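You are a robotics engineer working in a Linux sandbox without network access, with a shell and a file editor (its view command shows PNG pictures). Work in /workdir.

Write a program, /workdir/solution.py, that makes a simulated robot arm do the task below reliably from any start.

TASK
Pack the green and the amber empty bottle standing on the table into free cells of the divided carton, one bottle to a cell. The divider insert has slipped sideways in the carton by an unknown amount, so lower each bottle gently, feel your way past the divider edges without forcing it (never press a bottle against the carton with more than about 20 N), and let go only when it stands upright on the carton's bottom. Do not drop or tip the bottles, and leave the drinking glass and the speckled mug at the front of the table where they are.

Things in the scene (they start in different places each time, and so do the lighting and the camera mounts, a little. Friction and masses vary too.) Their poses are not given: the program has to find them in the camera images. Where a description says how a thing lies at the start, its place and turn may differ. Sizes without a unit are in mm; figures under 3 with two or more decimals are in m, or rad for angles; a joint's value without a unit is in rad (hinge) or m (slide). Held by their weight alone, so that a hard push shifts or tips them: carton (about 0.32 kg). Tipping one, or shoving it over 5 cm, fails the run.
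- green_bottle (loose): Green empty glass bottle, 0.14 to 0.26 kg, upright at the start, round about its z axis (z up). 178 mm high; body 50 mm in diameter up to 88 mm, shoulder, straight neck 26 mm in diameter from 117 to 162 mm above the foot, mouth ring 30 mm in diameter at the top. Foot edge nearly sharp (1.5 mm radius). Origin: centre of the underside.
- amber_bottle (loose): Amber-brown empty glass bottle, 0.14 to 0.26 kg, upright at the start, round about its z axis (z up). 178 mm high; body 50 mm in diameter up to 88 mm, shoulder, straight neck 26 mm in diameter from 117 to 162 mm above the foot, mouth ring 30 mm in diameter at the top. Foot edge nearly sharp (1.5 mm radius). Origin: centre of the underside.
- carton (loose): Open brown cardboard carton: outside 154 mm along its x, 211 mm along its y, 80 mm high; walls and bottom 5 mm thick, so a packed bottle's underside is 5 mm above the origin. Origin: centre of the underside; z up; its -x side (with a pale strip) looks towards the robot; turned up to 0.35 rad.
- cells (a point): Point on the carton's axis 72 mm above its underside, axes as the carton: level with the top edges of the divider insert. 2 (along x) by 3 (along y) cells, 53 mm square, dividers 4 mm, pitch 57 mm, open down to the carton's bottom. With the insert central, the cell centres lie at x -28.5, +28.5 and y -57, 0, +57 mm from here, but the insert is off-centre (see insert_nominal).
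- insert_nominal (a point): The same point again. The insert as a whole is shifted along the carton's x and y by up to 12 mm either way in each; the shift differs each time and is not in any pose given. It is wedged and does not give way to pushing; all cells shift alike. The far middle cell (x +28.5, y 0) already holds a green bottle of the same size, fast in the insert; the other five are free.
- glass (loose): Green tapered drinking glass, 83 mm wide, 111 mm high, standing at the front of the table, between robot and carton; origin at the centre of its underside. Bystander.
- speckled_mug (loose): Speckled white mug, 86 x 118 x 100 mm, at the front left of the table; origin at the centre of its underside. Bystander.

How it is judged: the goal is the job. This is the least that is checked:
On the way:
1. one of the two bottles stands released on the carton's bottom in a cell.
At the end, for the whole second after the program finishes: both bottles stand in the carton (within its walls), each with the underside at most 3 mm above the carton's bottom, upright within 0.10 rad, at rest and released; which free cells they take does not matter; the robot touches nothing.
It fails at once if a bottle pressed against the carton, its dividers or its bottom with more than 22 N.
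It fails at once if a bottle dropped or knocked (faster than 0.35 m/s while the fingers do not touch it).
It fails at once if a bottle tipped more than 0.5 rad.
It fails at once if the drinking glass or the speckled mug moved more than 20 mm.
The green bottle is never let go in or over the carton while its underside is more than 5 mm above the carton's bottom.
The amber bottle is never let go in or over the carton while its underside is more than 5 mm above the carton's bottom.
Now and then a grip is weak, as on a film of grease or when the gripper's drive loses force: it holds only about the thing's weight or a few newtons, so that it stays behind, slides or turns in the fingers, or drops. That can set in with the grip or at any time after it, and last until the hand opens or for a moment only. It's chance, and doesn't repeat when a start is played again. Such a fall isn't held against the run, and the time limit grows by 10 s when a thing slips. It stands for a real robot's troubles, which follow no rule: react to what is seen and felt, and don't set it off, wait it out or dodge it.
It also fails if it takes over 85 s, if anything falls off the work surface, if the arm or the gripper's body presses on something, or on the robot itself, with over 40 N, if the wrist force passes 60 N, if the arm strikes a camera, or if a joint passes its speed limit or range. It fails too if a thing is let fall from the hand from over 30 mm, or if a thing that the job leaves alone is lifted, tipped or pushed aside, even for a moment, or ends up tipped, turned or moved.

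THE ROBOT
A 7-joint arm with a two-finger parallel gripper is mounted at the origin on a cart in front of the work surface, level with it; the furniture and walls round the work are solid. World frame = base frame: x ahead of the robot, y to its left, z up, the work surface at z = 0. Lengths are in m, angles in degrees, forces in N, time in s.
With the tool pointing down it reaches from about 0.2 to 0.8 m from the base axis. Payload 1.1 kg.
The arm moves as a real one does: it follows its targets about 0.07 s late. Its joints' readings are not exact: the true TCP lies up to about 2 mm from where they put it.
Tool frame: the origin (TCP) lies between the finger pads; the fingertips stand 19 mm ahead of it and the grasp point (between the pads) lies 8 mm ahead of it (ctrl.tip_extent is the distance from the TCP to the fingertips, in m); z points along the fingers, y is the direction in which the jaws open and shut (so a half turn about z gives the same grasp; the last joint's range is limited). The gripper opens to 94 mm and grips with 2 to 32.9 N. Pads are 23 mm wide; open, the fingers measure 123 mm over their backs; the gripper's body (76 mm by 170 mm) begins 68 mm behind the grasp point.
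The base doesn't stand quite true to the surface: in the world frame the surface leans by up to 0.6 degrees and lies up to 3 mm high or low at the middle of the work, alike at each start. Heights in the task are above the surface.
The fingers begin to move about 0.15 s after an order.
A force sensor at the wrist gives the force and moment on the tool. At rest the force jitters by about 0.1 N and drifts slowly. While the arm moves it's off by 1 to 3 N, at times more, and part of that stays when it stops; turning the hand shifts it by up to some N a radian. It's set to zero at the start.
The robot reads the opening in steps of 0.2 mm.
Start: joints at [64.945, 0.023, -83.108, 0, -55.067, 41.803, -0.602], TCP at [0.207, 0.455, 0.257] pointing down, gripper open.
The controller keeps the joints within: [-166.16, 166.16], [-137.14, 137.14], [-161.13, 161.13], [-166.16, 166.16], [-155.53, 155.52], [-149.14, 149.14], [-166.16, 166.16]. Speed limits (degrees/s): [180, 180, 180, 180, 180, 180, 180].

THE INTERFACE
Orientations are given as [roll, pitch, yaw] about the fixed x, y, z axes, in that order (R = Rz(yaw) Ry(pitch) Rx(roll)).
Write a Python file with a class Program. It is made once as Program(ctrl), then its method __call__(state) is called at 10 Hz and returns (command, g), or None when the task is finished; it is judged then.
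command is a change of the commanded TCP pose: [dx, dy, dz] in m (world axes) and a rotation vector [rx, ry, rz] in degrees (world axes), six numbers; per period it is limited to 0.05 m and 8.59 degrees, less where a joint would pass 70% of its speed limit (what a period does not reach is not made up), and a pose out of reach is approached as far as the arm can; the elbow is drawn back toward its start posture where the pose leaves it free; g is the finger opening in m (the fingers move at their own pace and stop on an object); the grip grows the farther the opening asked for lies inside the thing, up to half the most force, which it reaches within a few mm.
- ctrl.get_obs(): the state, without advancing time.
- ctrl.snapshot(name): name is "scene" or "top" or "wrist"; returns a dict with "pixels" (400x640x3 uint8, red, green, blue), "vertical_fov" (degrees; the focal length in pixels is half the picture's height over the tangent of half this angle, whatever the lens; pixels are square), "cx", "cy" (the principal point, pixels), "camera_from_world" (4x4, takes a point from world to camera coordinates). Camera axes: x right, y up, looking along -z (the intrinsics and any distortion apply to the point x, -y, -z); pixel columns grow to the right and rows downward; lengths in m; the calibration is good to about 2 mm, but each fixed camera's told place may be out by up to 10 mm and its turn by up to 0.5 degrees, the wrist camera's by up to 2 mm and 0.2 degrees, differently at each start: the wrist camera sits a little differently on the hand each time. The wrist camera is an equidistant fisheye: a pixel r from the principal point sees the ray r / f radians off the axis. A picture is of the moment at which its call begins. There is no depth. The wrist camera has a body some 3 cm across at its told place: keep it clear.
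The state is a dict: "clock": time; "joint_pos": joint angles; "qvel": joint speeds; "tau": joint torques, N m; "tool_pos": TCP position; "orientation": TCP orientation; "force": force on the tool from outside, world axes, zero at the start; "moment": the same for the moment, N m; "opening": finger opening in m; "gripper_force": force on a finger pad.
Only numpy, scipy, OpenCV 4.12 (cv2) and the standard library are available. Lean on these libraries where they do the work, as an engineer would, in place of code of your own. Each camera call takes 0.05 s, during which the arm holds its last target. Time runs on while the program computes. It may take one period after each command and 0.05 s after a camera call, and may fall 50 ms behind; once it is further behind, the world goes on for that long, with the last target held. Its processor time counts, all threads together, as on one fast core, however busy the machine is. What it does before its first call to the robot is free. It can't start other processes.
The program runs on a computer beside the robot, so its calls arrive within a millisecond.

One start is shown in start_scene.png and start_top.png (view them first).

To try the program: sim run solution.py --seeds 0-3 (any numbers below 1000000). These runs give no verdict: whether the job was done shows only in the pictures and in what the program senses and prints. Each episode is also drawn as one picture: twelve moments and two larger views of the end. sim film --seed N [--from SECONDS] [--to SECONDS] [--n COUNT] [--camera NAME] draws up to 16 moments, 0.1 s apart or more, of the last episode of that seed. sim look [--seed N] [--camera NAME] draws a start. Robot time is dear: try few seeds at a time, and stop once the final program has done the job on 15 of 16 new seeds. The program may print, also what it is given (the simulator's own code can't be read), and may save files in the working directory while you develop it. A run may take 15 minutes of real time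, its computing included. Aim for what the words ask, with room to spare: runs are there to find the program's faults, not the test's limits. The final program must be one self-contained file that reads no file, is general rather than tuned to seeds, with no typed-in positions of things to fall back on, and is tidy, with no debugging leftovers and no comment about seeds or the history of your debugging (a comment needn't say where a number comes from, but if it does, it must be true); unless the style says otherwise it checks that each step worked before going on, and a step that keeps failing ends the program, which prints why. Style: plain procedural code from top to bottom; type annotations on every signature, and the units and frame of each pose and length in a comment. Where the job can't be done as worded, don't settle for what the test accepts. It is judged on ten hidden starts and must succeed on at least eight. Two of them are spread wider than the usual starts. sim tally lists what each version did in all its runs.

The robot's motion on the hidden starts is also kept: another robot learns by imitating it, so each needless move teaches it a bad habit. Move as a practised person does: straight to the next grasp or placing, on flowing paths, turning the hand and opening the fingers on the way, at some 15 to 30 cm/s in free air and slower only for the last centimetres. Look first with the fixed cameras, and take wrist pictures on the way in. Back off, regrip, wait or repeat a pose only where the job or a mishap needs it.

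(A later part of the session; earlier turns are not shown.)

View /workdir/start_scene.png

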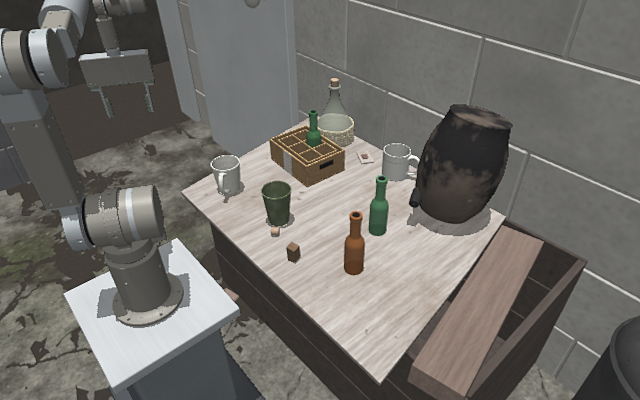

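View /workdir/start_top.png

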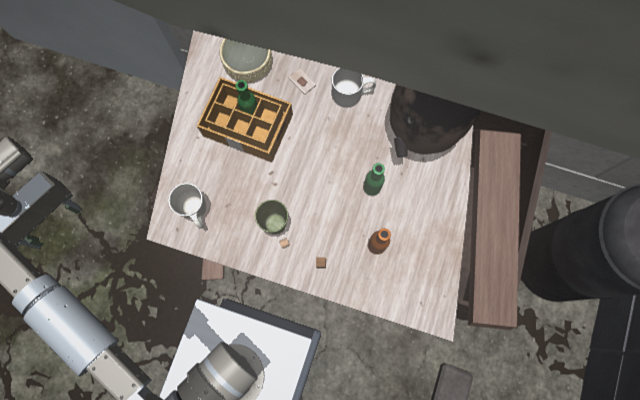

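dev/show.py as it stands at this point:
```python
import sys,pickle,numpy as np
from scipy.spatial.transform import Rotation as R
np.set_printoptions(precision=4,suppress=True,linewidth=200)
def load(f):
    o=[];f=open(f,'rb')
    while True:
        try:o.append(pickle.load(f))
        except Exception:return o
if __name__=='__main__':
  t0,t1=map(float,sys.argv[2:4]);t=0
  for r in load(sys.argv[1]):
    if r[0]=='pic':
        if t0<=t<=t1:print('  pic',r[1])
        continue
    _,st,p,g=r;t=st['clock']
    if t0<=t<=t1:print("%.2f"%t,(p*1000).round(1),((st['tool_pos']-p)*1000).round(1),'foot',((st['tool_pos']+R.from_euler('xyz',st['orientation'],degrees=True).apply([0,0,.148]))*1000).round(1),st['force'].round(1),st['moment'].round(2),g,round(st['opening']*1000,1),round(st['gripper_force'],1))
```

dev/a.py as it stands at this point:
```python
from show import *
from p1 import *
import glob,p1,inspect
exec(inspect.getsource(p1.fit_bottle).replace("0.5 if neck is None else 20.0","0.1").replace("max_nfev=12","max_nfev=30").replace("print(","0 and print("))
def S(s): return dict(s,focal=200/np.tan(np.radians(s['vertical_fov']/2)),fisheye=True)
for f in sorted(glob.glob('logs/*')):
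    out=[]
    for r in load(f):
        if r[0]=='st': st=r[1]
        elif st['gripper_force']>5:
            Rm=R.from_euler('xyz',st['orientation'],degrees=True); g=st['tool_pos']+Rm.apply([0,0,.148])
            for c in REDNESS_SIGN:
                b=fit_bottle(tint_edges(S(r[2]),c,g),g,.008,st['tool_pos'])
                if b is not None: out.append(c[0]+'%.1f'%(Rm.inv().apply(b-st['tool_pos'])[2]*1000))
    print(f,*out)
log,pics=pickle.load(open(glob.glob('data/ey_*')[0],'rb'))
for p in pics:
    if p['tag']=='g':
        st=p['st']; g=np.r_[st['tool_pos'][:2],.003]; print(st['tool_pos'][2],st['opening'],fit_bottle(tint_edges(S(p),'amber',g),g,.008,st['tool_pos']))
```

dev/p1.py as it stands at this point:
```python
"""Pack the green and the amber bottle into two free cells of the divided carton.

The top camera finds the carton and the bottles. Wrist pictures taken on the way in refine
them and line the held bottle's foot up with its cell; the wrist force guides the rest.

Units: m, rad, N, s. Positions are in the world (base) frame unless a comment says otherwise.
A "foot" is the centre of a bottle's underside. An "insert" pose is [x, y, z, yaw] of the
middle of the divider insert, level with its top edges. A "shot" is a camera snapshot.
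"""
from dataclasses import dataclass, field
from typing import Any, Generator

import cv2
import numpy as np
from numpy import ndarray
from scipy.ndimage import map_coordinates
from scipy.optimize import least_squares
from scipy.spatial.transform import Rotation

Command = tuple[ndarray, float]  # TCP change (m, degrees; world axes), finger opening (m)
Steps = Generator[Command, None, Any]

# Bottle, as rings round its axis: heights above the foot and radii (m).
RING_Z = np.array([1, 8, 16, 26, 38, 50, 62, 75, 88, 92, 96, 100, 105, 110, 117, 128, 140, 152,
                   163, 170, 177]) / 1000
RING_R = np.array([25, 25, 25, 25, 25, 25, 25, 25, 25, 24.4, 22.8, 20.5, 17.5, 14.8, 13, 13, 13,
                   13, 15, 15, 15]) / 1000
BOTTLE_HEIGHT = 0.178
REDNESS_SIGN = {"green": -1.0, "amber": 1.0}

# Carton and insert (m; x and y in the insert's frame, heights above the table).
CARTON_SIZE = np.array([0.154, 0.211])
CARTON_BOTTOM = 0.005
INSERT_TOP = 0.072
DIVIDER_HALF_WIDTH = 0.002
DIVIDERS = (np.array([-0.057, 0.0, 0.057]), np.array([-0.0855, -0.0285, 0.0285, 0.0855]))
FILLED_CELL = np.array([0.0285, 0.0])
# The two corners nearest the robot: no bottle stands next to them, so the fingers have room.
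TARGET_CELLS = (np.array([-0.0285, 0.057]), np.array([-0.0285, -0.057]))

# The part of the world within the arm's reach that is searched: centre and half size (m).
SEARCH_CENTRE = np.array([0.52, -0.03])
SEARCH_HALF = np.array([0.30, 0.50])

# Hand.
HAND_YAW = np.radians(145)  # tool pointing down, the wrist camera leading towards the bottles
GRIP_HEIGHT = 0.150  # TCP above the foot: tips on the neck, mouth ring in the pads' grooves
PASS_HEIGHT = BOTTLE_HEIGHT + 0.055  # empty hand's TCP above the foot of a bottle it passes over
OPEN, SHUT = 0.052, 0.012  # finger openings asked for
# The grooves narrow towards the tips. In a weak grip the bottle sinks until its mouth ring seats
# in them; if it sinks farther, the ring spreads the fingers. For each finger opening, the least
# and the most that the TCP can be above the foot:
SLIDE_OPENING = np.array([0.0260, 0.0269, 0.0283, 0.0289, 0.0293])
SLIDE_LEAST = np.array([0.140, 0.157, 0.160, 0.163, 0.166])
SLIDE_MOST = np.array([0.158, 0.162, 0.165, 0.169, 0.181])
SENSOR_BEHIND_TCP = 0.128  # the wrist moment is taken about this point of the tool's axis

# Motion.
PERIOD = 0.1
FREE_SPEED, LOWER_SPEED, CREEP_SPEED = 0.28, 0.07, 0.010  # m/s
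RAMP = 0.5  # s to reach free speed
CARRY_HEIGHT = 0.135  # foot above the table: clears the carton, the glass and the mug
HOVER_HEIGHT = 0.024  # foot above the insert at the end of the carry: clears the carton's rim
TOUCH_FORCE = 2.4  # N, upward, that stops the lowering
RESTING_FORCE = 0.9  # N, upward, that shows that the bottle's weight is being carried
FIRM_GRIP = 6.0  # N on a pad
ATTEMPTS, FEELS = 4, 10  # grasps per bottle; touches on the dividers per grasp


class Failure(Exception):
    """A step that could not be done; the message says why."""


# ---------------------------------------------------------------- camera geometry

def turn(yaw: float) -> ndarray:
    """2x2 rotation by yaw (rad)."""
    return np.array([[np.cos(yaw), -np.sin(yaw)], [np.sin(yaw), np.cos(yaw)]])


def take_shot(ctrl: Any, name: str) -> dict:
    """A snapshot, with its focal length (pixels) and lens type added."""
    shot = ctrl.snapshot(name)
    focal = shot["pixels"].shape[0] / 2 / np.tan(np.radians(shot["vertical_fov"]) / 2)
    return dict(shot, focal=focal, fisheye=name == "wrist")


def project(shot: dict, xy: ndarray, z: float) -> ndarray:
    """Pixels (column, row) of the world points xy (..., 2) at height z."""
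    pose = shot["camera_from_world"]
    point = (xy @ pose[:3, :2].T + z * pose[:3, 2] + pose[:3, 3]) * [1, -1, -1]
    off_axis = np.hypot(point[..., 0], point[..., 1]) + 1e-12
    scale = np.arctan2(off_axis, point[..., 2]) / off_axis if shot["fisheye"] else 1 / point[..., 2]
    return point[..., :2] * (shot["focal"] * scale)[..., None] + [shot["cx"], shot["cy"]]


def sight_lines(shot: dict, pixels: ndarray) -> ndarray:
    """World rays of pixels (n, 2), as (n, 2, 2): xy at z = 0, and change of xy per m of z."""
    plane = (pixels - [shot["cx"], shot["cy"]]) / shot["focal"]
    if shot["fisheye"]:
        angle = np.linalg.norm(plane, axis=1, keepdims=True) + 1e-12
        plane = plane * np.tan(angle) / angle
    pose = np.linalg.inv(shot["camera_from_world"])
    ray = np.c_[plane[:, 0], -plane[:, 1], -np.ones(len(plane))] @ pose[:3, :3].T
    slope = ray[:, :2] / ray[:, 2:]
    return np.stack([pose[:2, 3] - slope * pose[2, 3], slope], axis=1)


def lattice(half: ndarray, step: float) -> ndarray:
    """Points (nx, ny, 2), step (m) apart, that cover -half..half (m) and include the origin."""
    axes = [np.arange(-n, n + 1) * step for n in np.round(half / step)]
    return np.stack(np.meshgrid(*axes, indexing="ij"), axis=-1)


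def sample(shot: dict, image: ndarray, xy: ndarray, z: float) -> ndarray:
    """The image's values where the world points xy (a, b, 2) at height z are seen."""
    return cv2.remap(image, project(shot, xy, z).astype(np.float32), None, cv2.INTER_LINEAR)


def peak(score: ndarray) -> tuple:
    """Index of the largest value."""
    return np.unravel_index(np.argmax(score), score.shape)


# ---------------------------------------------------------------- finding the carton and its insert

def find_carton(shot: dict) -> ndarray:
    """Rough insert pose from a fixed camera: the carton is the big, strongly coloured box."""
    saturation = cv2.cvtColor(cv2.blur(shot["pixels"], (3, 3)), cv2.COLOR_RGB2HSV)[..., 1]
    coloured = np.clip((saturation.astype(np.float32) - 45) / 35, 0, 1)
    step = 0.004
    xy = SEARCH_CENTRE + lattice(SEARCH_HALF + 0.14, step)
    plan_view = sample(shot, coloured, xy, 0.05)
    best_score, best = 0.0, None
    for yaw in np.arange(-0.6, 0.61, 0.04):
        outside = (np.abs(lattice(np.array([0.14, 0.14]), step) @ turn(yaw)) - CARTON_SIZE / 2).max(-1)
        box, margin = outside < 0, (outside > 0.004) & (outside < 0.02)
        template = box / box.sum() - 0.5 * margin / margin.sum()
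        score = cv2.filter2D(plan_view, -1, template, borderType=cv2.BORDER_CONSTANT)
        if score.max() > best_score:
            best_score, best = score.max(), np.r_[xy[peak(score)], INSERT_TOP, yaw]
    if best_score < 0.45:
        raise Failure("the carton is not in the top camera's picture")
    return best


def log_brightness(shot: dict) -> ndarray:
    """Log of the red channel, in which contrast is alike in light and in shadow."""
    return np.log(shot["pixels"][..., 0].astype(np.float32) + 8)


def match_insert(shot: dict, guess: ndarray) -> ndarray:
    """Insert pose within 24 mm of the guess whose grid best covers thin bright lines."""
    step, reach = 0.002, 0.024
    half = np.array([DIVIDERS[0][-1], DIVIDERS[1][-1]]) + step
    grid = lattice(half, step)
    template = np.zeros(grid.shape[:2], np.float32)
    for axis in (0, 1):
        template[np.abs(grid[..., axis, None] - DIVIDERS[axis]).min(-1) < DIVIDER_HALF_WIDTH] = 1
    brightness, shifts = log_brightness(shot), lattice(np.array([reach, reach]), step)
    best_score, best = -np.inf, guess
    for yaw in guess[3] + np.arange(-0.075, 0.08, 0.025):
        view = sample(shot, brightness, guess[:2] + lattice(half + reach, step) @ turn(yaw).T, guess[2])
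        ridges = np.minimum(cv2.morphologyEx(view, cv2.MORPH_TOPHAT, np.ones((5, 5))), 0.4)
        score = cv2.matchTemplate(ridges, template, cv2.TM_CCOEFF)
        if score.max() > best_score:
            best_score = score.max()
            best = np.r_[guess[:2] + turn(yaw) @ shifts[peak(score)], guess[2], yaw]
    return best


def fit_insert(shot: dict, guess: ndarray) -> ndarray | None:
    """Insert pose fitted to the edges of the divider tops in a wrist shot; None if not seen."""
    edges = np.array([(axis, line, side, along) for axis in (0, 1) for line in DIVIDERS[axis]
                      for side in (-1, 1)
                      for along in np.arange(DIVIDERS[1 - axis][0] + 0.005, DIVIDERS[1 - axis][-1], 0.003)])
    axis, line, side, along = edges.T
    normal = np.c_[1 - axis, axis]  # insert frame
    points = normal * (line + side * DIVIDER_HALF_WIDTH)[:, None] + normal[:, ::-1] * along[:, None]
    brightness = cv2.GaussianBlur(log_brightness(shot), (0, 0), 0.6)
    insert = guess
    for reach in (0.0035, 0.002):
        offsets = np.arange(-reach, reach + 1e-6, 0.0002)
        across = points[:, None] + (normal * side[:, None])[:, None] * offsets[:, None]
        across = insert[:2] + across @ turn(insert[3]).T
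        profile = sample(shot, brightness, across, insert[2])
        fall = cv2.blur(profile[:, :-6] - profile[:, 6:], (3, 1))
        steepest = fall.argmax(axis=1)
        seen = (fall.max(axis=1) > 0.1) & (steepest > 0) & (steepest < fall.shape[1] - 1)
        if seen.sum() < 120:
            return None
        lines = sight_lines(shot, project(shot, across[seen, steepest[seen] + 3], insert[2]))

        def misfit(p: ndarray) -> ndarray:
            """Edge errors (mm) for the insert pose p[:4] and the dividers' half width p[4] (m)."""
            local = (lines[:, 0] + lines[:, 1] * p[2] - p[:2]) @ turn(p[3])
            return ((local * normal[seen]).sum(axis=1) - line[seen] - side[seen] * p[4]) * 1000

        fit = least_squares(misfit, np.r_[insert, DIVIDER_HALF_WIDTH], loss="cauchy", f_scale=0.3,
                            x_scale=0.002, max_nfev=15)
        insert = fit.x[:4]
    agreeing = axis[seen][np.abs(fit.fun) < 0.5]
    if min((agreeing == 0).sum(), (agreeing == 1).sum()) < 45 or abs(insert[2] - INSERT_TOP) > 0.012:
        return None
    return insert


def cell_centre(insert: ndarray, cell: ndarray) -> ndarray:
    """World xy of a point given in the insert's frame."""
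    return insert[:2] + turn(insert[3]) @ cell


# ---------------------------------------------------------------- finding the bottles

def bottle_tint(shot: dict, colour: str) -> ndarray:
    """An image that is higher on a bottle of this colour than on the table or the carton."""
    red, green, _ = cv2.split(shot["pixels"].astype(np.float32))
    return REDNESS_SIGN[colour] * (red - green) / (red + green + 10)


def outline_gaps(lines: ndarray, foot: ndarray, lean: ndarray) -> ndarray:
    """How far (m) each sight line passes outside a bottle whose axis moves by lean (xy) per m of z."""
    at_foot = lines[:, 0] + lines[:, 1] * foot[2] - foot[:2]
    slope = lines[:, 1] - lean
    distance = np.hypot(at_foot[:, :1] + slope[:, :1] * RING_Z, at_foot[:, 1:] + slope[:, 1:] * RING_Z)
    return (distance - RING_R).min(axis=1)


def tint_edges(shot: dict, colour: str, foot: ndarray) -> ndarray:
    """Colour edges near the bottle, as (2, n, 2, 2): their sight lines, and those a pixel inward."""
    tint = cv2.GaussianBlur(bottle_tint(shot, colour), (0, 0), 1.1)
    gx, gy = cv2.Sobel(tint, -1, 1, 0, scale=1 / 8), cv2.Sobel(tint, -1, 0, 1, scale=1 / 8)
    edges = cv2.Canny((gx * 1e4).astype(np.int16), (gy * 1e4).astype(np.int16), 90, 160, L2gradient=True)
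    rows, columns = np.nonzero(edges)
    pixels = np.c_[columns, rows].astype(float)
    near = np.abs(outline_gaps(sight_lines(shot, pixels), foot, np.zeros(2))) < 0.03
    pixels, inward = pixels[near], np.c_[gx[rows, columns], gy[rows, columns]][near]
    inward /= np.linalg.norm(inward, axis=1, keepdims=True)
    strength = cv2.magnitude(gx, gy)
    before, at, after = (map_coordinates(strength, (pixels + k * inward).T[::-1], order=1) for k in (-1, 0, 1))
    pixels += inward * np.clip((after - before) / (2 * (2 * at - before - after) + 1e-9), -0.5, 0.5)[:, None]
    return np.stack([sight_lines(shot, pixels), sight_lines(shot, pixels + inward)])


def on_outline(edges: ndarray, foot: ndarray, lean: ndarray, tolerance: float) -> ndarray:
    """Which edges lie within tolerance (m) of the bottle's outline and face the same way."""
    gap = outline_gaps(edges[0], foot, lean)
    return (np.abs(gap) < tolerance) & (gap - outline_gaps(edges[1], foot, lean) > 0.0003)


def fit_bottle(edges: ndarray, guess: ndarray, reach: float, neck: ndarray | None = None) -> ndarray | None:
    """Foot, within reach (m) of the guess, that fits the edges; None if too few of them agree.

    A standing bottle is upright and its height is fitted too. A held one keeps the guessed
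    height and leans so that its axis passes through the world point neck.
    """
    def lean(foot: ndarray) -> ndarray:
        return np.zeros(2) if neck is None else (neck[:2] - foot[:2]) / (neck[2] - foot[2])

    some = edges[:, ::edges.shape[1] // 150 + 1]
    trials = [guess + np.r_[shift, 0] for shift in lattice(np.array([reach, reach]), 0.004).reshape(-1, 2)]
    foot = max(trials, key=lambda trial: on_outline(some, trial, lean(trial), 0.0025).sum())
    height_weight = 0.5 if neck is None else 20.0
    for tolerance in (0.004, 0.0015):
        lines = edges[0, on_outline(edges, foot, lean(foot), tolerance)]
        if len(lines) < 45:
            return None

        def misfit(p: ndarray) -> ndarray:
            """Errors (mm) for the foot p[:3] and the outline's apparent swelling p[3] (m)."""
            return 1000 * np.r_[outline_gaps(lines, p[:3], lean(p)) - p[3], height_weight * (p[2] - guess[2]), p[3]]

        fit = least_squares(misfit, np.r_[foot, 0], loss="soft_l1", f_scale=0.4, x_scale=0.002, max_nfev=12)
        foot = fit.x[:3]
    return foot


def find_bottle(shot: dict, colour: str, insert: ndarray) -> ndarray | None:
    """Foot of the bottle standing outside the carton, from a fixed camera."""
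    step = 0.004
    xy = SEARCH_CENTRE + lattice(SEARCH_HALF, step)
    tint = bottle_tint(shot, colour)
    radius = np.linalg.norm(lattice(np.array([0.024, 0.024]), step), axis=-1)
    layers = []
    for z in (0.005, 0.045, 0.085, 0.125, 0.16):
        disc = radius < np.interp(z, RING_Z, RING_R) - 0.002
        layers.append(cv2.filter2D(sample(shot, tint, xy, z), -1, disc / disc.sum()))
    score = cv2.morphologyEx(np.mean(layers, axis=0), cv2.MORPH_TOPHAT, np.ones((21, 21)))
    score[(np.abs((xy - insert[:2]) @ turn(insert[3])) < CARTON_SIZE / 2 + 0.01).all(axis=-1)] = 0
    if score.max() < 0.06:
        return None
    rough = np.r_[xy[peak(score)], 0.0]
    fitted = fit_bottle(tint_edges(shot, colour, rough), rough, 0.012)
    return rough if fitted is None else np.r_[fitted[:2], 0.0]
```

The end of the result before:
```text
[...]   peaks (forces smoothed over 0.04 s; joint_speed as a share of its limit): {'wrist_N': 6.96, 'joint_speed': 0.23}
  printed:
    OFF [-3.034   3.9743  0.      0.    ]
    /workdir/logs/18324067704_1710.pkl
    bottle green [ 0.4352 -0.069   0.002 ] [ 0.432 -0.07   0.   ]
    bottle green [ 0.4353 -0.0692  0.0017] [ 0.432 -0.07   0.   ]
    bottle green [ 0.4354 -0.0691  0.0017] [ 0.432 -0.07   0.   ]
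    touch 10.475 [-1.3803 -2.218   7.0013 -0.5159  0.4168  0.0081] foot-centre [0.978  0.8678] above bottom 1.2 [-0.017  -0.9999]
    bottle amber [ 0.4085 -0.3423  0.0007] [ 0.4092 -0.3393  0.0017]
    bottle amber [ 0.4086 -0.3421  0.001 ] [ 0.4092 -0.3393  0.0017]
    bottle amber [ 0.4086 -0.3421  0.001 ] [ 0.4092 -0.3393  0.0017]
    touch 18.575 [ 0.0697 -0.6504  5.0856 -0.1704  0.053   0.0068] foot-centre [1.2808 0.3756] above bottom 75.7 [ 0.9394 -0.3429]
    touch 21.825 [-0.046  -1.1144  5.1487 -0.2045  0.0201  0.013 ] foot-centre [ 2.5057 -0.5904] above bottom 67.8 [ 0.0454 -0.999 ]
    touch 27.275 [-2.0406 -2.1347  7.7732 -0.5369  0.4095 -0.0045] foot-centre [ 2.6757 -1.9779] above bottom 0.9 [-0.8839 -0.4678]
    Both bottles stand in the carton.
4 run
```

```bash
cd /workdir; python3 dev/show.py logs/18324050419_1706.pkl 7.3 12.2; echo; python3 dev/show.py logs/18324051670_1704.pkl 4.2 10.9 | awk 'NR<10||NR>28'; sim film --seed 5 --from 7 --to 21 --n 4 --camera wrist;
```

```text
7.38 [521.6 175.4 235.2] [0.1 0.8 1.6] foot [521.9 175.9  88.8] [-0.1 -0.1 -1.3] [0.01 0.03 0.01] 0.012 25.7 11.8
7.48 [521.6 175.4 234.2] [0.2 0.8 1.7] foot [522.  175.9  87.9] [-0.2 -0.4 -1.3] [ 0.01  0.02 -0.  ] 0.012 25.7 11.8
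7.58 [521.6 175.4 233.2] [0.1 0.8 1.6] foot [522.  175.9  86.8] [-0.4 -0.5 -1.1] [-0.    0.02  0.01] 0.012 25.7 11.8
7.68 [521.6 175.4 232.2] [0.1 0.8 1.7] foot [522.  175.9  85.8] [-0.3 -0.1  0.2] [0.02 0.06 0.01] 0.012 25.7 11.8
7.78 [521.6 175.4 231.2] [0.3 0.8 2.1] foot [522.3 176.   85.2] [-0.3 -0.3  0.9] [0.01 0.08 0.  ] 0.012 25.7 11.8
7.88 [521.6 175.4 230.2] [0.3 0.8 2.2] foot [522.3 176.   84.4] [-0.6 -0.2  1.6] [-0.    0.09  0.01] 0.012 25.7 11.8
7.98 [521.6 175.4 229.2] [0.2 0.8 2.2] foot [522.2 176.   83.4] [-0.7 -0.6  1.6] [-0.01  0.08  0.  ] 0.012 25.7 11.8
8.08 [521.6 175.4 228.2] [0.2 0.8 1.9] foot [522.1 176.   82. ] [-0.6 -0.4  1.4] [0.01 0.07 0.01] 0.012 25.7 11.8
8.18 [521.6 175.4 227.2] [0.1 0.8 1.4] foot [522.  175.9  80.6] [-0.8 -0.6  0.7] [0.02 0.05 0.02] 0.012 25.7 11.8
8.28 [521.6 175.4 226.2] [0.1 0.8 1.3] foot [521.9 175.9  79.5] [-0.5 -1.   0.9] [0.02 0.04 0.02] 0.012 25.7 11.8
8.38 [521.6 175.4 225.2] [0.1 0.8 1.4] foot [521.9 175.9  78.5] [-0.4 -0.8  0.9] [0.02 0.04 0.02] 0.012 25.7 11.8
8.48 [521.6 175.4 224.2] [0.1 0.8 1.4] foot [521.9 175.9  77.6] [-0.5 -0.6  1.1] [0.02 0.05 0.01] 0.012 25.7 11.8
8.58 [521.6 175.4 223.2] [0.1 0.8 1.4] foot [521.9 175.9  76.6] [-0.3 -0.6  1.7] [0.04 0.04 0.01] 0.012 25.7 11.8
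8.68 [521.6 175.4 223.2] [0.  0.7 0.7] foot [521.8 175.9  75.9] [-0.6 -0.8  1. ] [0.04 0.04 0.01] 0.012 25.7 11.8
8.78 [521.6 175.4 223.2] [0.  0.8 0.7] foot [521.8 175.9  75.8] [-0.5 -0.8  1.3] [0.05 0.04 0.01] 0.012 25.7 11.8
8.88 [521.6 175.4 225.7] [ 0.   0.8 -1.8] foot [521.8 175.9  75.8] [-0.6 -0.8  1.1] [0.05 0.04 0.02] 0.012 25.7 11.8
8.98 [521.6 175.4 228.2] [-0.5  0.6 -4.3] foot [521.  175.7  75.8] [0.3 0.1 0.6] [ 0.14 -0.07  0.02] 0.012 25.7 11.8
  pic wrist
9.13 [520.6 175.4 228.2] [ 0.   0.4 -3.5] foot [520.2 175.3  76.6] [-0.2 -0.5 -1.3] [-0.01  0.02 -0.  ] 0.012 25.7 11.8
9.23 [519.6 175.4 228.2] [ 0.7  0.2 -3.6] foot [519.8 175.2  76.6] [-0.2 -0.1 -1. ] [ 0.06 -0.03 -0.  ] 0.012 25.7 11.8
9.33 [519.6 175.4 228.2] [ 0.2  0.1 -3.6] foot [519.1 175.   76.5] [-0.  -0.3 -0.6] [ 0.11 -0.08  0.  ] 0.012 25.7 11.8
9.43 [519.6 175.4 228.2] [-0.3 -0.1 -2.9] foot [518.6 174.8  77.2] [-0.8 -0.6 -1.6] [ 0.01  0.   -0.  ] 0.012 25.7 11.8
9.53 [519.6 175.4 228.2] [-0.1 -0.  -1.4] foot [519.2 175.   78.8] [-0.5 -0.2 -1.1] [-0.02  0.03  0.  ] 0.012 25.7 11.8
9.63 [519.6 175.4 228.2] [ 0.2  0.1 -0.1] foot [519.8 175.2  80.1] [-0.5 -0.1 -0.8] [-0.02  0.02  0.  ] 0.012 25.7 11.8
9.73 [519.6 175.4 228.2] [0.2 0.1 0.4] foot [520.  175.3  80.6] [-0.6 -0.7 -1.1] [-0.02  0.03 -0.  ] 0.012 25.7 11.8
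9.83 [519.6 175.4 227.6] [0.2 0.1 1.2] foot [520.  175.3  80.8] [-0.6 -0.6 -1.1] [-0.03  0.03  0.  ] 0.012 25.7 11.8
9.93 [519.6 175.4 227. ] [0.2 0.1 1.8] foot [520.  175.3  80.8] [-0.5 -0.8 -1. ] [-0.02  0.04  0.  ] 0.012 25.7 11.8
10.03 [519.6 175.4 226.4] [0.4 0.2 2.4] foot [520.3 175.4  80.8] [-0.7 -0.6 -1. ] [-0.03  0.05  0.01] 0.012 25.7 11.8
10.13 [519.6 175.4 225.8] [0.8 0.3 3. ] foot [520.9 175.6  80.8] [-0.4 -0.5 -1. ] [-0.03  0.06 -0.01] 0.012 25.7 11.8
10.23 [519.6 175.4 225.2] [1.2 0.4 3.6] foot [521.5 175.8  80.8] [-0.5 -0.4 -1.2] [-0.03  0.05  0.01] 0.012 25.7 11.8
10.33 [519.6 175.4 224.6] [1.5 0.5 4.2] foot [521.9 175.9  80.7] [-0.4 -0.5 -0.8] [-0.01  0.03  0.  ] 0.012 25.7 11.8
10.43 [519.6 175.4 224. ] [1.1 0.4 3.8] foot [521.4 175.7  79.7] [-0.5 -0.4  1.3] [0.03 0.06 0.02] 0.012 25.7 11.8
10.53 [519.6 175.4 223.4] [0.6 0.2 3. ] foot [520.7 175.5  78.4] [-0.3 -0.1  1.5] [ 0.15 -0.02  0.01] 0.012 25.7 11.8
10.63 [519.6 175.4 222.8] [0.2 0.1 2.5] foot [520.3 175.4  77.3] [-0.5 -0.   1.5] [ 0.15 -0.04  0.01] 0.012 25.7 11.8
10.73 [519.6 175.4 222.2] [0.3 0.1 2.3] foot [520.4 175.4  76.5] [-0.2 -0.   1.2] [ 0.14 -0.05  0.01] 0.012 25.7 11.8
10.83 [519.6 175.4 221.6] [0.3 0.1 2.2] foot [520.4 175.4  75.8] [-0.2  0.1  1.7] [ 0.14 -0.03  0.02] 0.012 25.7 11.8
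10.93 [519.6 175.4 221. ] [0.3 0.1 2.3] foot [520.4 175.4  75.2] [0.1 0.1 1.3] [ 0.13 -0.04  0.  ] 0.012 25.7 11.8
11.03 [519.6 175.4 217.4] [0.5 0.2 4.6] foot [520.8 175.5  73.9] [0.6 0.3 1.4] [ 0.1  -0.03  0.  ] 0.012 25.7 11.8
11.13 [519.6 175.4 210.8] [0.6 0.2 7.3] foot [521.1 175.6  70.1] [-0.5  0.1  0.7] [ 0.08 -0.   -0.  ] 0.012 25.7 11.8
11.23 [519.6 175.4 203.8] [ 2.   1.2 11.5] foot [523.4 177.1  67.2] [-4.4  1.2 26.1] [0.27 0.75 0.01] 0.012 25.5 16.4
11.33 [519.6 175.4 203.8] [ 3.3  1.7 10.6] foot [525.4 177.9  66.4] [-4.6  0.2 31.4] [ 0.01  1.01 -0.03] 0.012 25.7 16.2
11.43 [519.6 175.4 203.8] [ 3.4  1.7 10.6] foot [525.4 177.9  66.4] [-4.7  0.  31.1] [-0.03  1.03 -0.02] 0.012 25.7 16.1
11.53 [519.6 175.4 206.3] [3.4 1.7 8.1] foot [525.4 177.9  66.4] [-4.7  0.1 31.2] [-0.02  1.04 -0.02] 0.012 25.7 16.1
11.63 [519.6 175.4 208.8] [3.3 1.7 5.6] foot [525.3 177.9  66.4] [-4.4  0.2 31.4] [ 0.02  0.96 -0.03] 0.012 25.7 16.2
  pic wrist
11.78 [521.  176.1 208.8] [1.7 0.9 6. ] foot [524.8 177.6  66.8] [-3.6 -0.5 24.7] [-0.1   0.74 -0.  ] 0.012 25.7 16.7
11.88 [522.3 176.7 208.8] [0.5 0.3 6.1] foot [524.8 177.6  66.9] [-4.  -0.2 23.4] [-0.17  0.74 -0.01] 0.012 25.7 16.7
11.98 [522.3 176.7 208.8] [0.9 0.5 6.1] foot [525.1 177.7  66.9] [-3.9 -0.7 24. ] [-0.22  0.88 -0.03] 0.012 25.7 16.5
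12.08 [522.3 176.7 208.8] [1.  0.5 6.1] foot [525.1 177.7  66.9] [-3.9 -0.8 23.9] [-0.24  0.87 -0.02] 0.012 25.7 16.5
12.18 [522.3 176.7 208.8] [1.  0.5 6.1] foot [525.1 177.7  66.9] [-3.8 -0.8 23.8] [-0.24  0.87 -0.02] 0.012 25.7 16.5

4.24 [ 437.4 -251.5  151.7] [0.3 0.4 0.7] foot [ 437.9 -251.2    4.4] [ 1.  -0.6  0.1] [-0.04 -0.05  0.03] 0.012 47.5 0.0
4.34 [ 437.4 -251.5  151.7] [0.3 0.4 0.7] foot [ 437.9 -251.2    4.4] [ 1.  -0.6  0.3] [-0.03 -0.06  0.03] 0.012 29.9 0.0
4.44 [ 437.4 -251.5  151.7] [0.2 0.4 0.7] foot [ 437.8 -251.2    4.3] [ 1.1 -0.3 -0.7] [-0.01 -0.06  0.04] 0.012 25.7 16.0
4.54 [ 437.4 -251.5  151.7] [0.2 0.4 0.7] foot [ 437.8 -251.2    4.4] [ 1.1 -0.6 -0.9] [-0.03 -0.06  0.04] 0.012 25.7 15.9
4.64 [ 437.4 -251.5  154.4] [ 0.2  0.4 -2. ] foot [ 437.8 -251.2    4.3] [ 1.  -0.7 -1. ] [-0.03 -0.07  0.04] 0.012 25.7 15.9
4.74 [ 437.4 -251.5  162.5] [-0.9  1.1 -9.9] foot [ 436.  -250.1    4.6] [ 1.1  0.3 -2.3] [-0.03 -0.04  0.05] 0.012 25.7 15.9
4.84 [ 437.4 -251.5  176. ] [ -2.5   2.  -16. ] foot [ 433.5 -248.6   12. ] [-0.7  0.6 -3.7] [0.02 0.01 0.02] 0.012 25.7 15.9
4.94 [ 437.4 -251.5  194.9] [ -1.2   1.3 -16.7] foot [ 435.2 -249.7   30.1] [-0.4  0.7 -3.1] [-0.03 -0.05  0.03] 0.012 25.7 16.0
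5.04 [ 437.4 -251.5  219.2] [ -0.1   0.6 -17.3] foot [ 437.  -250.7   53.8] [ 1.8  1.2 -3.4] [-0.   -0.06  0.04] 0.012 25.7 16.0
  pic wrist
7.04 [485.4 155.5 277.7] [ -1.6 -10.1   7.9] foot [484.2 145.2 137.6] [ 1.8 -1.1 -1.7] [-0.14 -0.07  0.02] 0.012 25.5 16.4
7.14 [481.3 165.7 267.1] [ 3.8 -7.2 12.6] foot [486.3 158.7 131.8] [ 0.7 -0.5 -1.7] [ 0.01 -0.13  0.04] 0.012 25.5 16.5
7.24 [475.5 170.9 256.6] [ 6.3 -2.5 11.2] foot [482.9 168.6 119.8] [ 1.2 -0.6 -1. ] [ 0.02 -0.08  0.02] 0.012 25.5 16.5
7.34 [473.2 171.8 250.2] [1.4 0.1 2.6] foot [473.8 171.4 104.8] [-0.5 -0.2 -2.4] [-0.01  0.03  0.04] 0.012 25.5 16.4
  pic wrist
7.49 [475.3 171.2 248.1] [-2.1  1.3 -0.2] foot [472.6 172.1  99.9] [ 1.7 -0.3 -2.1] [-0.01 -0.07  0.04] 0.012 25.5 16.4
7.59 [481.3 169.3 245.2] [-5.9  4.1  2.8] foot [475.7 173.2 100. ] [ 0.8 -0.7 -1.5] [ 0.02 -0.03  0.03] 0.012 25.5 16.5
7.69 [487.4 167.4 239.4] [-7.   4.7  4.9] foot [480.6 172.   96.3] [-0.1 -0.8 -1.9] [-0.04 -0.    0.03] 0.012 25.5 16.4
7.79 [489.4 166.7 236.5] [-2.6  3.2  3.5] foot [487.3 169.9  92. ] [-1.2 -1.  15.3] [-0.22  0.47  0.03] 0.012 25.5 16.5
7.89 [489.4 166.7 236.5] [-0.5  2.1  3.5] foot [489.6 168.8  92.1] [-0.7 -0.5  8.8] [-0.07  0.5   0.02] 0.012 25.5 16.5
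7.99 [489.4 166.7 236.5] [-0.4  2.   3.5] foot [489.8 168.8  92. ] [-0.8 -0.4  8.6] [-0.08  0.52  0.03] 0.012 25.5 16.5
8.09 [489.4 166.7 239. ] [-0.2  2.   1.1] foot [489.9 168.8  92.2] [-0.6 -0.5  2.1] [-0.03  0.43  0.02] 0.012 25.5 16.5
8.19 [489.4 166.7 241.5] [ 0.3  2.2 -0.9] foot [490.7 169.   92.6] [ 0.7 -0.2 -2.6] [0.03 0.01 0.02] 0.012 25.5 16.4
  pic wrist
8.34 [490.8 165.3 241.5] [0.  2.4 0.7] foot [491.6 167.7  94.2] [ 0.7 -0.  -2.1] [-0.02 -0.03  0.03] 0.012 25.5 16.4
8.44 [494.8 161.  241.5] [-2.2  3.8  0.6] foot [493.1 164.7  94.2] [ 0.7 -0.1 -2.3] [ 0.03 -0.01  0.03] 0.012 25.5 16.4
8.54 [496.2 159.5 241.5] [-0.8  1.2  0.4] foot [495.6 160.6  93.9] [ 1.4 -0.1 -2.1] [-0.05 -0.08  0.03] 0.012 25.5 16.4
8.64 [496.2 159.5 241.5] [ 0.  -0.2  0.2] foot [496.2 159.1  93.8] [ 1.1 -0.5 -2.2] [-0.04 -0.07  0.03] 0.012 25.5 16.4
8.74 [496.2 159.5 241.5] [-0.  -0.2  0.3] foot [496.1 159.1  93.8] [ 1.  -0.5 -2.1] [-0.02 -0.06  0.03] 0.012 25.5 16.4
8.84 [496.2 159.5 241.5] [-0.  -0.2  0.3] foot [496.1 159.   93.8] [ 0.9 -0.5 -2.1] [-0.03 -0.05  0.04] 0.012 25.5 16.4
8.94 [496.2 159.5 241.5] [-0.1 -0.2  0.3] foot [496.  159.   93.8] [ 0.8 -0.5 -2.1] [-0.02 -0.06  0.03] 0.012 25.5 16.4
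9.04 [496.2 159.5 238.5] [ 0.1 -0.2  3.3] foot [496.2 159.1  93.8] [ 0.7 -0.4 -2.1] [-0.03 -0.02  0.03] 0.012 25.5 16.4
9.14 [496.2 159.5 236. ] [1.7 0.3 6. ] foot [498.6 159.8  94. ] [ 0.9 -0.3 -1.2] [-0.02 -0.06  0.04] 0.012 25.5 16.4
9.24 [496.2 159.5 234.8] [2.2 0.5 5.5] foot [499.5 160.1  92.3] [ 0.9 -0.6 -1.3] [-0.03 -0.07  0.05] 0.012 25.5 16.4
9.34 [496.2 159.5 234.2] [2.9 0.6 5.7] foot [500.4 160.3  91.9] [ 1.  -1.4  9.7] [-0.35  0.08  0.04] 0.012 25.5 16.5
9.44 [496.2 159.5 234.2] [2.9 0.6 5.6] foot [500.5 160.3  91.8] [ 0.9 -1.6 10.1] [-0.37  0.1   0.04] 0.012 25.5 16.5
9.54 [496.2 159.5 234.2] [3.  0.7 5.7] foot [500.6 160.4  91.8] [ 0.7 -1.9 10. ] [-0.44  0.15  0.05] 0.012 25.5 16.5
9.64 [496.2 159.5 236.7] [3.  0.6 3.1] foot [500.6 160.4  91.8] [ 0.8 -1.8 10. ] [-0.43  0.14  0.05] 0.012 25.5 16.5
9.74 [496.2 159.5 239.2] [2.8 0.6 0.7] foot [500.3 160.3  91.8] [ 1.5 -1.6 10. ] [-0.3   0.04  0.04] 0.012 25.5 16.5
  pic wrist
9.89 [494.4 158.  239.2] [4.2 2.  0.7] foot [499.8 160.2  91.9] [ 1.6 -0.6 10.4] [-0.12 -0.12  0.03] 0.012 25.5 16.5
9.99 [489.1 153.6 239.2] [8.4 5.7 0.9] foot [498.8 159.5  92.1] [2.8 1.2 4.7] [ 0.44 -0.45  0.03] 0.012 25.5 16.5
10.09 [483.8 149.1 239.2] [7.9 5.7 0.9] foot [492.9 155.   92.1] [2.2 0.9 5. ] [ 0.31 -0.45  0.04] 0.012 25.5 16.5
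10.19 [482.  147.6 239.2] [2.9 2.4 0.9] foot [485.5 150.   92.1] [1.6 0.1 3.1] [ 0.13 -0.33  0.03] 0.012 25.5 16.5
10.29 [482.  147.6 239.2] [1.  0.8 0.9] foot [483.4 148.3  92.1] [1.6 0.1 2.5] [ 0.2  -0.39  0.04] 0.012 25.5 16.5
10.39 [482.  147.6 239.2] [1.  0.7 0.9] foot [483.5 148.2  92.1] [2.1 0.4 3.5] [ 0.25 -0.4   0.04] 0.012 25.5 16.5
10.49 [482.  147.6 239.2] [0.9 0.7 0.9] foot [483.3 148.2  92.1] [2.1 0.7 4. ] [ 0.3  -0.44  0.05] 0.012 25.5 16.5
10.59 [482.  147.6 236.4] [1.1 0.7 3.6] foot [483.7 148.3  92. ] [ 2.   0.1 12.5] [ 0.16 -0.32  0.04] 0.012 25.5 16.5
10.69 [482.  147.6 236.4] [1.2 0.7 3.6] foot [484.  148.4  92. ] [ 1.5 -0.1 12.3] [ 0.06 -0.21  0.04] 0.012 25.5 16.4
10.79 [482.  147.6 236.4] [1.1 0.7 3.6] foot [484.  148.4  92. ] [ 1.7 -0.3 12.1] [ 0.05 -0.2   0.05] 0.012 25.5 16.4
10.89 [482.  147.6 238.9] [1.1 0.7 1.1] foot [484.  148.4  92. ] [ 1.5 -0.3 10.9] [ 0.06 -0.23  0.05] 0.012 25.5 16.4
picture: /workdir/pics/part_0_5.png
```

```bash
cd /workdir; cat > dev/a.py <<'E'
from show import *
from p1 import *
def S(s): return dict(s,focal=200/np.tan(np.radians(s['vertical_fov']/2)),fisheye=True)
ims=[]
for r in load('logs/18324051670_1704.pkl'):
    if r[0]=='st': st=r[1]
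    elif st['gripper_force']>5 and len(ims)<5:
        Rm=R.from_euler('xyz',st['orientation'],degrees=True); g=st['tool_pos']+Rm.apply([0,0,.151]); s=S(r[2])
        b=fit_bottle(tint_edges(s,'amber',g),g,.016,st['tool_pos'])
        G=np.array([0.5369+.017,  0.0843-.0055,  0.074,  -0.16]); m=match_insert(s,G)
        print(st['clock'],None if b is None else Rm.inv().apply(b-st['tool_pos']),m,fit_insert(s,m))
        ims.append(cv2.resize(cv2.convertScaleAbs(s['pixels'][30:350,200:440,::-1],alpha=1.5),None,fx=1.5,fy=1.5))
cv2.imwrite('pics/a.png',np.hstack(ims))
E
python3 dev/a.py
```

View /workdir/pics/a.png

```text
6.2417 [0.0002 0.0002 0.151 ] [ 0.5389  0.0869  0.074  -0.135 ] [ 0.5386  0.0864  0.0731 -0.149 ]
6.8917 [-0.0007  0.0008  0.151 ] [ 0.5391  0.0873  0.074  -0.16  ] [ 0.5388  0.0868  0.0735 -0.1499]
7.3417 [-0.0005  0.0006  0.151 ] [ 0.5391  0.0873  0.074  -0.16  ] [ 0.5388  0.087   0.0736 -0.1498]
8.1917 [0.0004 0.0003 0.151 ] [ 0.5389  0.0869  0.074  -0.135 ] [ 0.5388  0.0871  0.0736 -0.1484]
9.7417 [ 0.0006 -0.0004  0.151 ] [ 0.5389  0.0869  0.074  -0.135 ] [ 0.5388  0.0871  0.0736 -0.1492]
```

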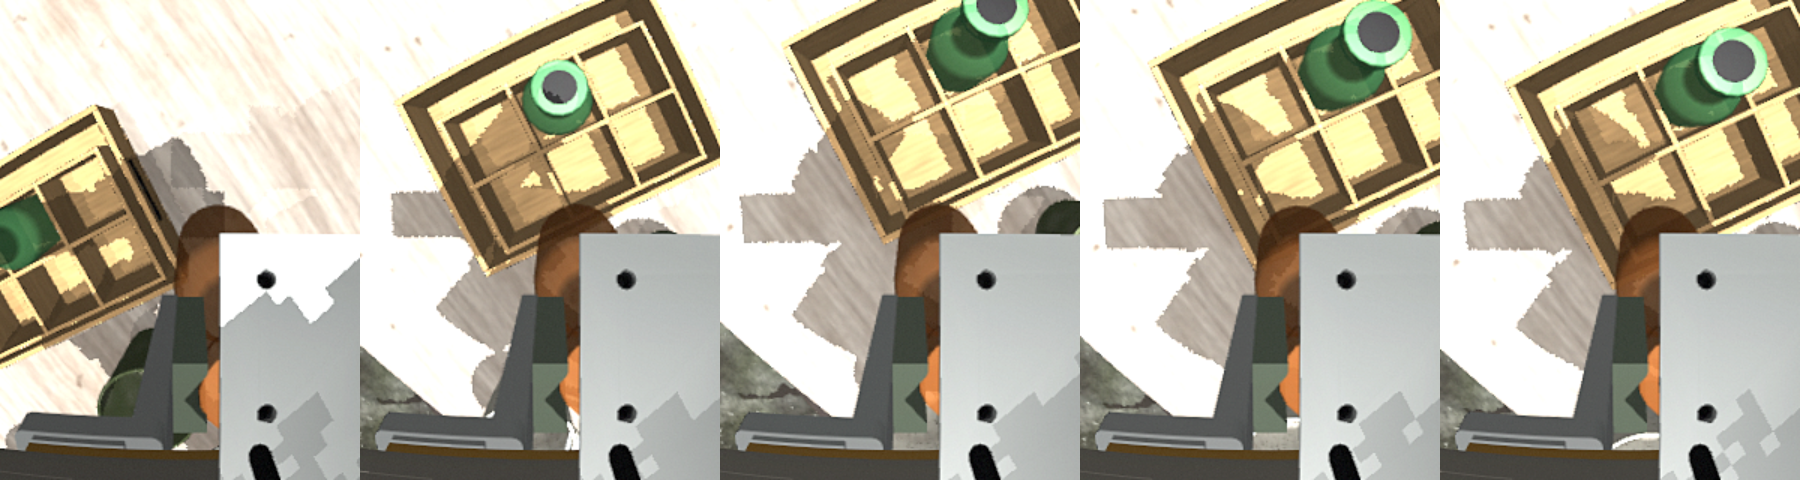

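```bash
cd /workdir; cat > dev/replay.py <<'E'
import sys; from show import *
exec(open('/workdir/dev/p1.py').read()+open('/workdir/dev/p2.py').read())
L=load(sys.argv[1]); pics=[r[2] for r in L if r[0]=='pic']; S=[r[1] for r in L if r[0]=='st']
class C:
    def get_obs(s): return S[0]
    def snapshot(s,n): return pics.pop(0)
p=Program(C())
for st in S:
    if st['clock']>float(sys.argv[2]) or p(st) is None: break
E
python3 dev/replay.py logs/18324051670_1704.pkl 8.5
```

```text
bottle amber [ 0.4374 -0.2524  0.0003] [ 0.42  -0.246  0.   ]
bottle amber [ 0.4374 -0.2515  0.0017] [ 0.42  -0.246  0.   ]
bottle amber [ 0.4374 -0.2515  0.0017] [ 0.42  -0.246  0.   ]
insert [ 0.5387  0.0864  0.0732 -0.1491] foot True [-28.6673  -1.5703 150.678 ] guess [ 0.5543  0.0788  0.0737 -0.16  ]
insert [ 0.5387  0.0869  0.0734 -0.1501] foot True [-47.4646   3.4417 150.678 ] guess [ 0.5543  0.0788  0.0737 -0.16  ]
insert [ 0.5388  0.087   0.0736 -0.15  ] foot True [-31.2492  -1.5116 150.678 ] guess [ 0.5543  0.0788  0.0737 -0.16  ]
touch 7.9917 [-1.5839 -0.0003 10.7096 -0.0646  0.5778 -0.0075] foot-centre [-4.5964  2.0427] above bottom 82.8 [0.8322 0.5544]
insert [ 0.5388  0.0871  0.0736 -0.1486] foot True [-21.9963   1.8596 150.678 ] guess [ 0.5388  0.087   0.0736 -0.15  ]
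```

```bash
cd /workdir; python3 - <<'E'
s=open('dev/p1.py').read()
i=s.index('def outline_gaps')
s=s[:i]+'''def ring_gaps(lines: ndarray, foot: ndarray, lean: ndarray) -> ndarray:
    """How far (m) each sight line passes outside each ring of a bottle; lean is its axis's xy per m of z."""
    at_foot = lines[:, 0] + lines[:, 1] * foot[2] - foot[:2]
    slope = lines[:, 1] - lean
    x, y = at_foot[:, :1] + slope[:, :1] * RING_Z, at_foot[:, 1:] + slope[:, 1:] * RING_Z
    return np.sqrt(x * x + y * y) - RING_R


def tint_edges(shot: dict, colour: str, foot: ndarray, reach: float) -> ndarray:
    """Colour edges that may belong to a bottle within reach (m) of foot.

    Returned as (2, n, 2, 2): their sight lines, and the sight lines one pixel inward.
    """
    tint = cv2.GaussianBlur(bottle_tint(shot, colour), (0, 0), 1.1)
    gx, gy = cv2.Sobel(tint, -1, 1, 0, scale=1 / 8), cv2.Sobel(tint, -1, 0, 1, scale=1 / 8)
    edges = cv2.Canny((gx * 1e4).astype(np.int16), (gy * 1e4).astype(np.int16), 90, 160, L2gradient=True)
    rows, columns = np.nonzero(edges)
    pixels = np.c_[columns, rows].astype(float)
    near = np.abs(ring_gaps(sight_lines(shot, pixels), foot, np.zeros(2)).min(axis=1)) < reach + 0.004
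    pixels, inward = pixels[near], np.c_[gx[rows, columns], gy[rows, columns]][near]
    inward /= np.linalg.norm(inward, axis=1, keepdims=True)
    strength = cv2.magnitude(gx, gy)
    before, at, after = (map_coordinates(strength, (pixels + k * inward).T[::-1], order=1) for k in (-1, 0, 1))
    pixels += inward * np.clip((after - before) / (2 * (2 * at - before - after) + 1e-9), -0.5, 0.5)[:, None]
    return np.stack([sight_lines(shot, pixels), sight_lines(shot, pixels + inward)])


def on_outline(edges: ndarray, foot: ndarray, lean: ndarray, tolerance: float) -> ndarray:
    """Which edges lie within tolerance (m) of the bottle's outline and face the same way."""
    gap, inner_gap = (ring_gaps(lines, foot, lean).min(axis=1) for lines in edges)
    return (np.abs(gap) < tolerance) & (gap - inner_gap > 0.0003)


def fit_bottle(edges: ndarray, guess: ndarray, reach: float, neck: ndarray | None = None,
               coarse: bool = False) -> ndarray | None:
    """Foot, within reach (m) of the guess, that fits the edges; None if too few of them agree.

    A standing bottle is upright and its height is fitted too. A held one keeps the guessed height
    and leans so that its axis passes through the point neck. Coarse is for a distant camera.
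    """
    def lean(foot: ndarray) -> ndarray:
        return np.zeros(2) if neck is None else (neck[:2] - foot[:2]) / (neck[2] - foot[2])

    trials = guess + np.pad(lattice(np.array([reach, reach]), 0.004).reshape(-1, 2), ((0, 0), (0, 1)))
    some = edges[:, ::edges.shape[1] * len(trials) // 50000 + 1]
    foot = max(trials, key=lambda trial: on_outline(some, trial, lean(trial), 0.0025).sum())
    height_weight = 0.5 if neck is None and not coarse else 20.0
    for tolerance in (0.004, 0.003 if coarse else 0.0015):
        lines = edges[0, on_outline(edges, foot, lean(foot), tolerance)]
        if len(lines) < (30 if coarse else 90):
            return None

        def misfit(p: ndarray) -> ndarray:
            """Errors (mm) for the foot p[:3] and the outline's apparent swelling p[3] (m)."""
            gaps = ring_gaps(lines, p[:3], lean(p)).min(axis=1)
            return 1000 * np.r_[gaps - p[3], height_weight * (p[2] - guess[2]), p[3]]

        fit = least_squares(misfit, np.r_[foot, 0], loss="soft_l1", f_scale=0.4, x_scale=0.002, max_nfev=12)
        foot = fit.x[:3]
    on_foot_rim = np.count_nonzero(ring_gaps(lines, foot, lean(foot)).argmin(axis=1) == 0)
    STAT.append((len(lines),on_foot_rim)) #DBG
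    if np.abs(foot - guess).max() > reach + 0.004 or (neck is not None and on_foot_rim < 35):
        return None
    return foot

STAT=[] #DBG

'''+s[s.index('def find_bottle'):]
s=s.replace("fit_bottle(tint_edges(shot, colour, rough), rough, 0.012)","fit_bottle(tint_edges(shot, colour, rough, 0.016), rough, 0.016, coarse=True)")
open('dev/p1.py','w').write(s)
E
cat > dev/a.py <<'E'
from show import *
from p1 import *
import glob,time
rng=np.random.default_rng(0)
def S(s,f=True): return dict(s,focal=200/np.tan(np.radians(s['vertical_fov']/2)),fisheye=f)
T=[]
for f in sorted(glob.glob('logs/*')):
    L=load(f); top=S([r[2] for r in L if r[0]=='pic'][0],False); I=match_insert(top,find_carton(top)); STAT.clear()
    B={c:find_bottle(top,c,I) for c in REDNESS_SIGN}; order=sorted(B,key=lambda c:np.linalg.norm(B[c][:2]-I[:2])); ts=list(STAT)
    k=-1; held=False; out=[]; err=[]; bad=0; n=0; STAT.clear(); truth={}
    for r in L:
        if r[0]=='st':
            st=r[1]; h=st['gripper_force']>5
            if h and not held: k+=1; err.append(((B[order[min(k,1)]]-st['tool_pos'])[:2]*1000).round())
            held=h
        elif held:
            Rm=R.from_euler('xyz',st['orientation'],degrees=True); res=[]
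            for j in range(3):
                g=st['tool_pos']+Rm.apply([*(rng.uniform(-.009,.009,2)*(j>0)),.151]); t=time.process_time()
                b=fit_bottle(tint_edges(S(r[2]),order[min(k,1)],g,.012),g,.012,st['tool_pos']); n+=1; T.append(time.process_time()-t)
                if b is None: bad+=1
                else: res.append(b)
            if res: out.append(np.ptp(res,axis=0).max())
    print(f[-12:],ts,*err,'none',bad,'/',n,'spread %.1f'%(max(out)*1000),np.min(STAT,0))
print(np.max(T))
E
OMP_NUM_THREADS=1 python3 dev/a.py
```

```text
966_1347.pkl [(100, np.int64(30)), (88, np.int64(31))] [ 6. -2.] [ 5. -3.] none 0 / 18 spread 0.1 [209  75]
029_1354.pkl [(88, np.int64(30)), (105, np.int64(30))] [ 1. -9.] [  0. -10.] none 0 / 18 spread 0.1 [191  77]
735_1351.pkl [(82, np.int64(28)), (91, np.int64(30))] [-8. 10.] [-9. 10.] none 0 / 18 spread 0.1 [176  77]
758_1355.pkl [(93, np.int64(32)), (92, np.int64(31))] [10.  2.] [9. 1.] none 0 / 18 spread 0.1 [213  78]
994_1458.pkl [(80, np.int64(29)), (87, np.int64(30))] [-4. -0.] none 0 / 9 spread 0.1 [179  77]
681_1454.pkl [(104, np.int64(31)), (93, np.int64(30))] [-11.   0.] none 0 / 9 spread 0.1 [182  78]
369_1461.pkl [(82, np.int64(31)), (92, np.int64(30))] [-1. -3.] [ 0. -3.] none 0 / 18 spread 0.1 [203  76]
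182_1460.pkl [(84, np.int64(29)), (110, np.int64(33))] [ 2. -1.] none 0 / 9 spread 0.1 [188  78]
462_1489.pkl [(90, np.int64(31)), (93, np.int64(29))] [-0. -6.] [-1. -6.] none 0 / 18 spread 0.1 [185  77]
922_1492.pkl [(105, np.int64(30)), (103, np.int64(32))] [9. 3.] [9. 4.] none 3 / 18 spread 0.1 [134   9]
419_1706.pkl [(84, np.int64(29)), (110, np.int64(33))] [ 2. -1.] none 1 / 27 spread 0.3 [163  72]
670_1704.pkl [(80, np.int64(29)), (87, np.int64(30))] [-4. -0.] none 0 / 39 spread 0.1 [143  56]
704_1710.pkl [(84, np.int64(30)), (95, np.int64(32))] [-1.  2.] [-3.  2.] none 0 / 24 spread 0.1 [184  76]
681_1700.pkl [(104, np.int64(31)), (93, np.int64(30))] [-11.   0.] [-14.   3.] none 0 / 48 spread 0.1 [189  77]
0.0833512479999996
```

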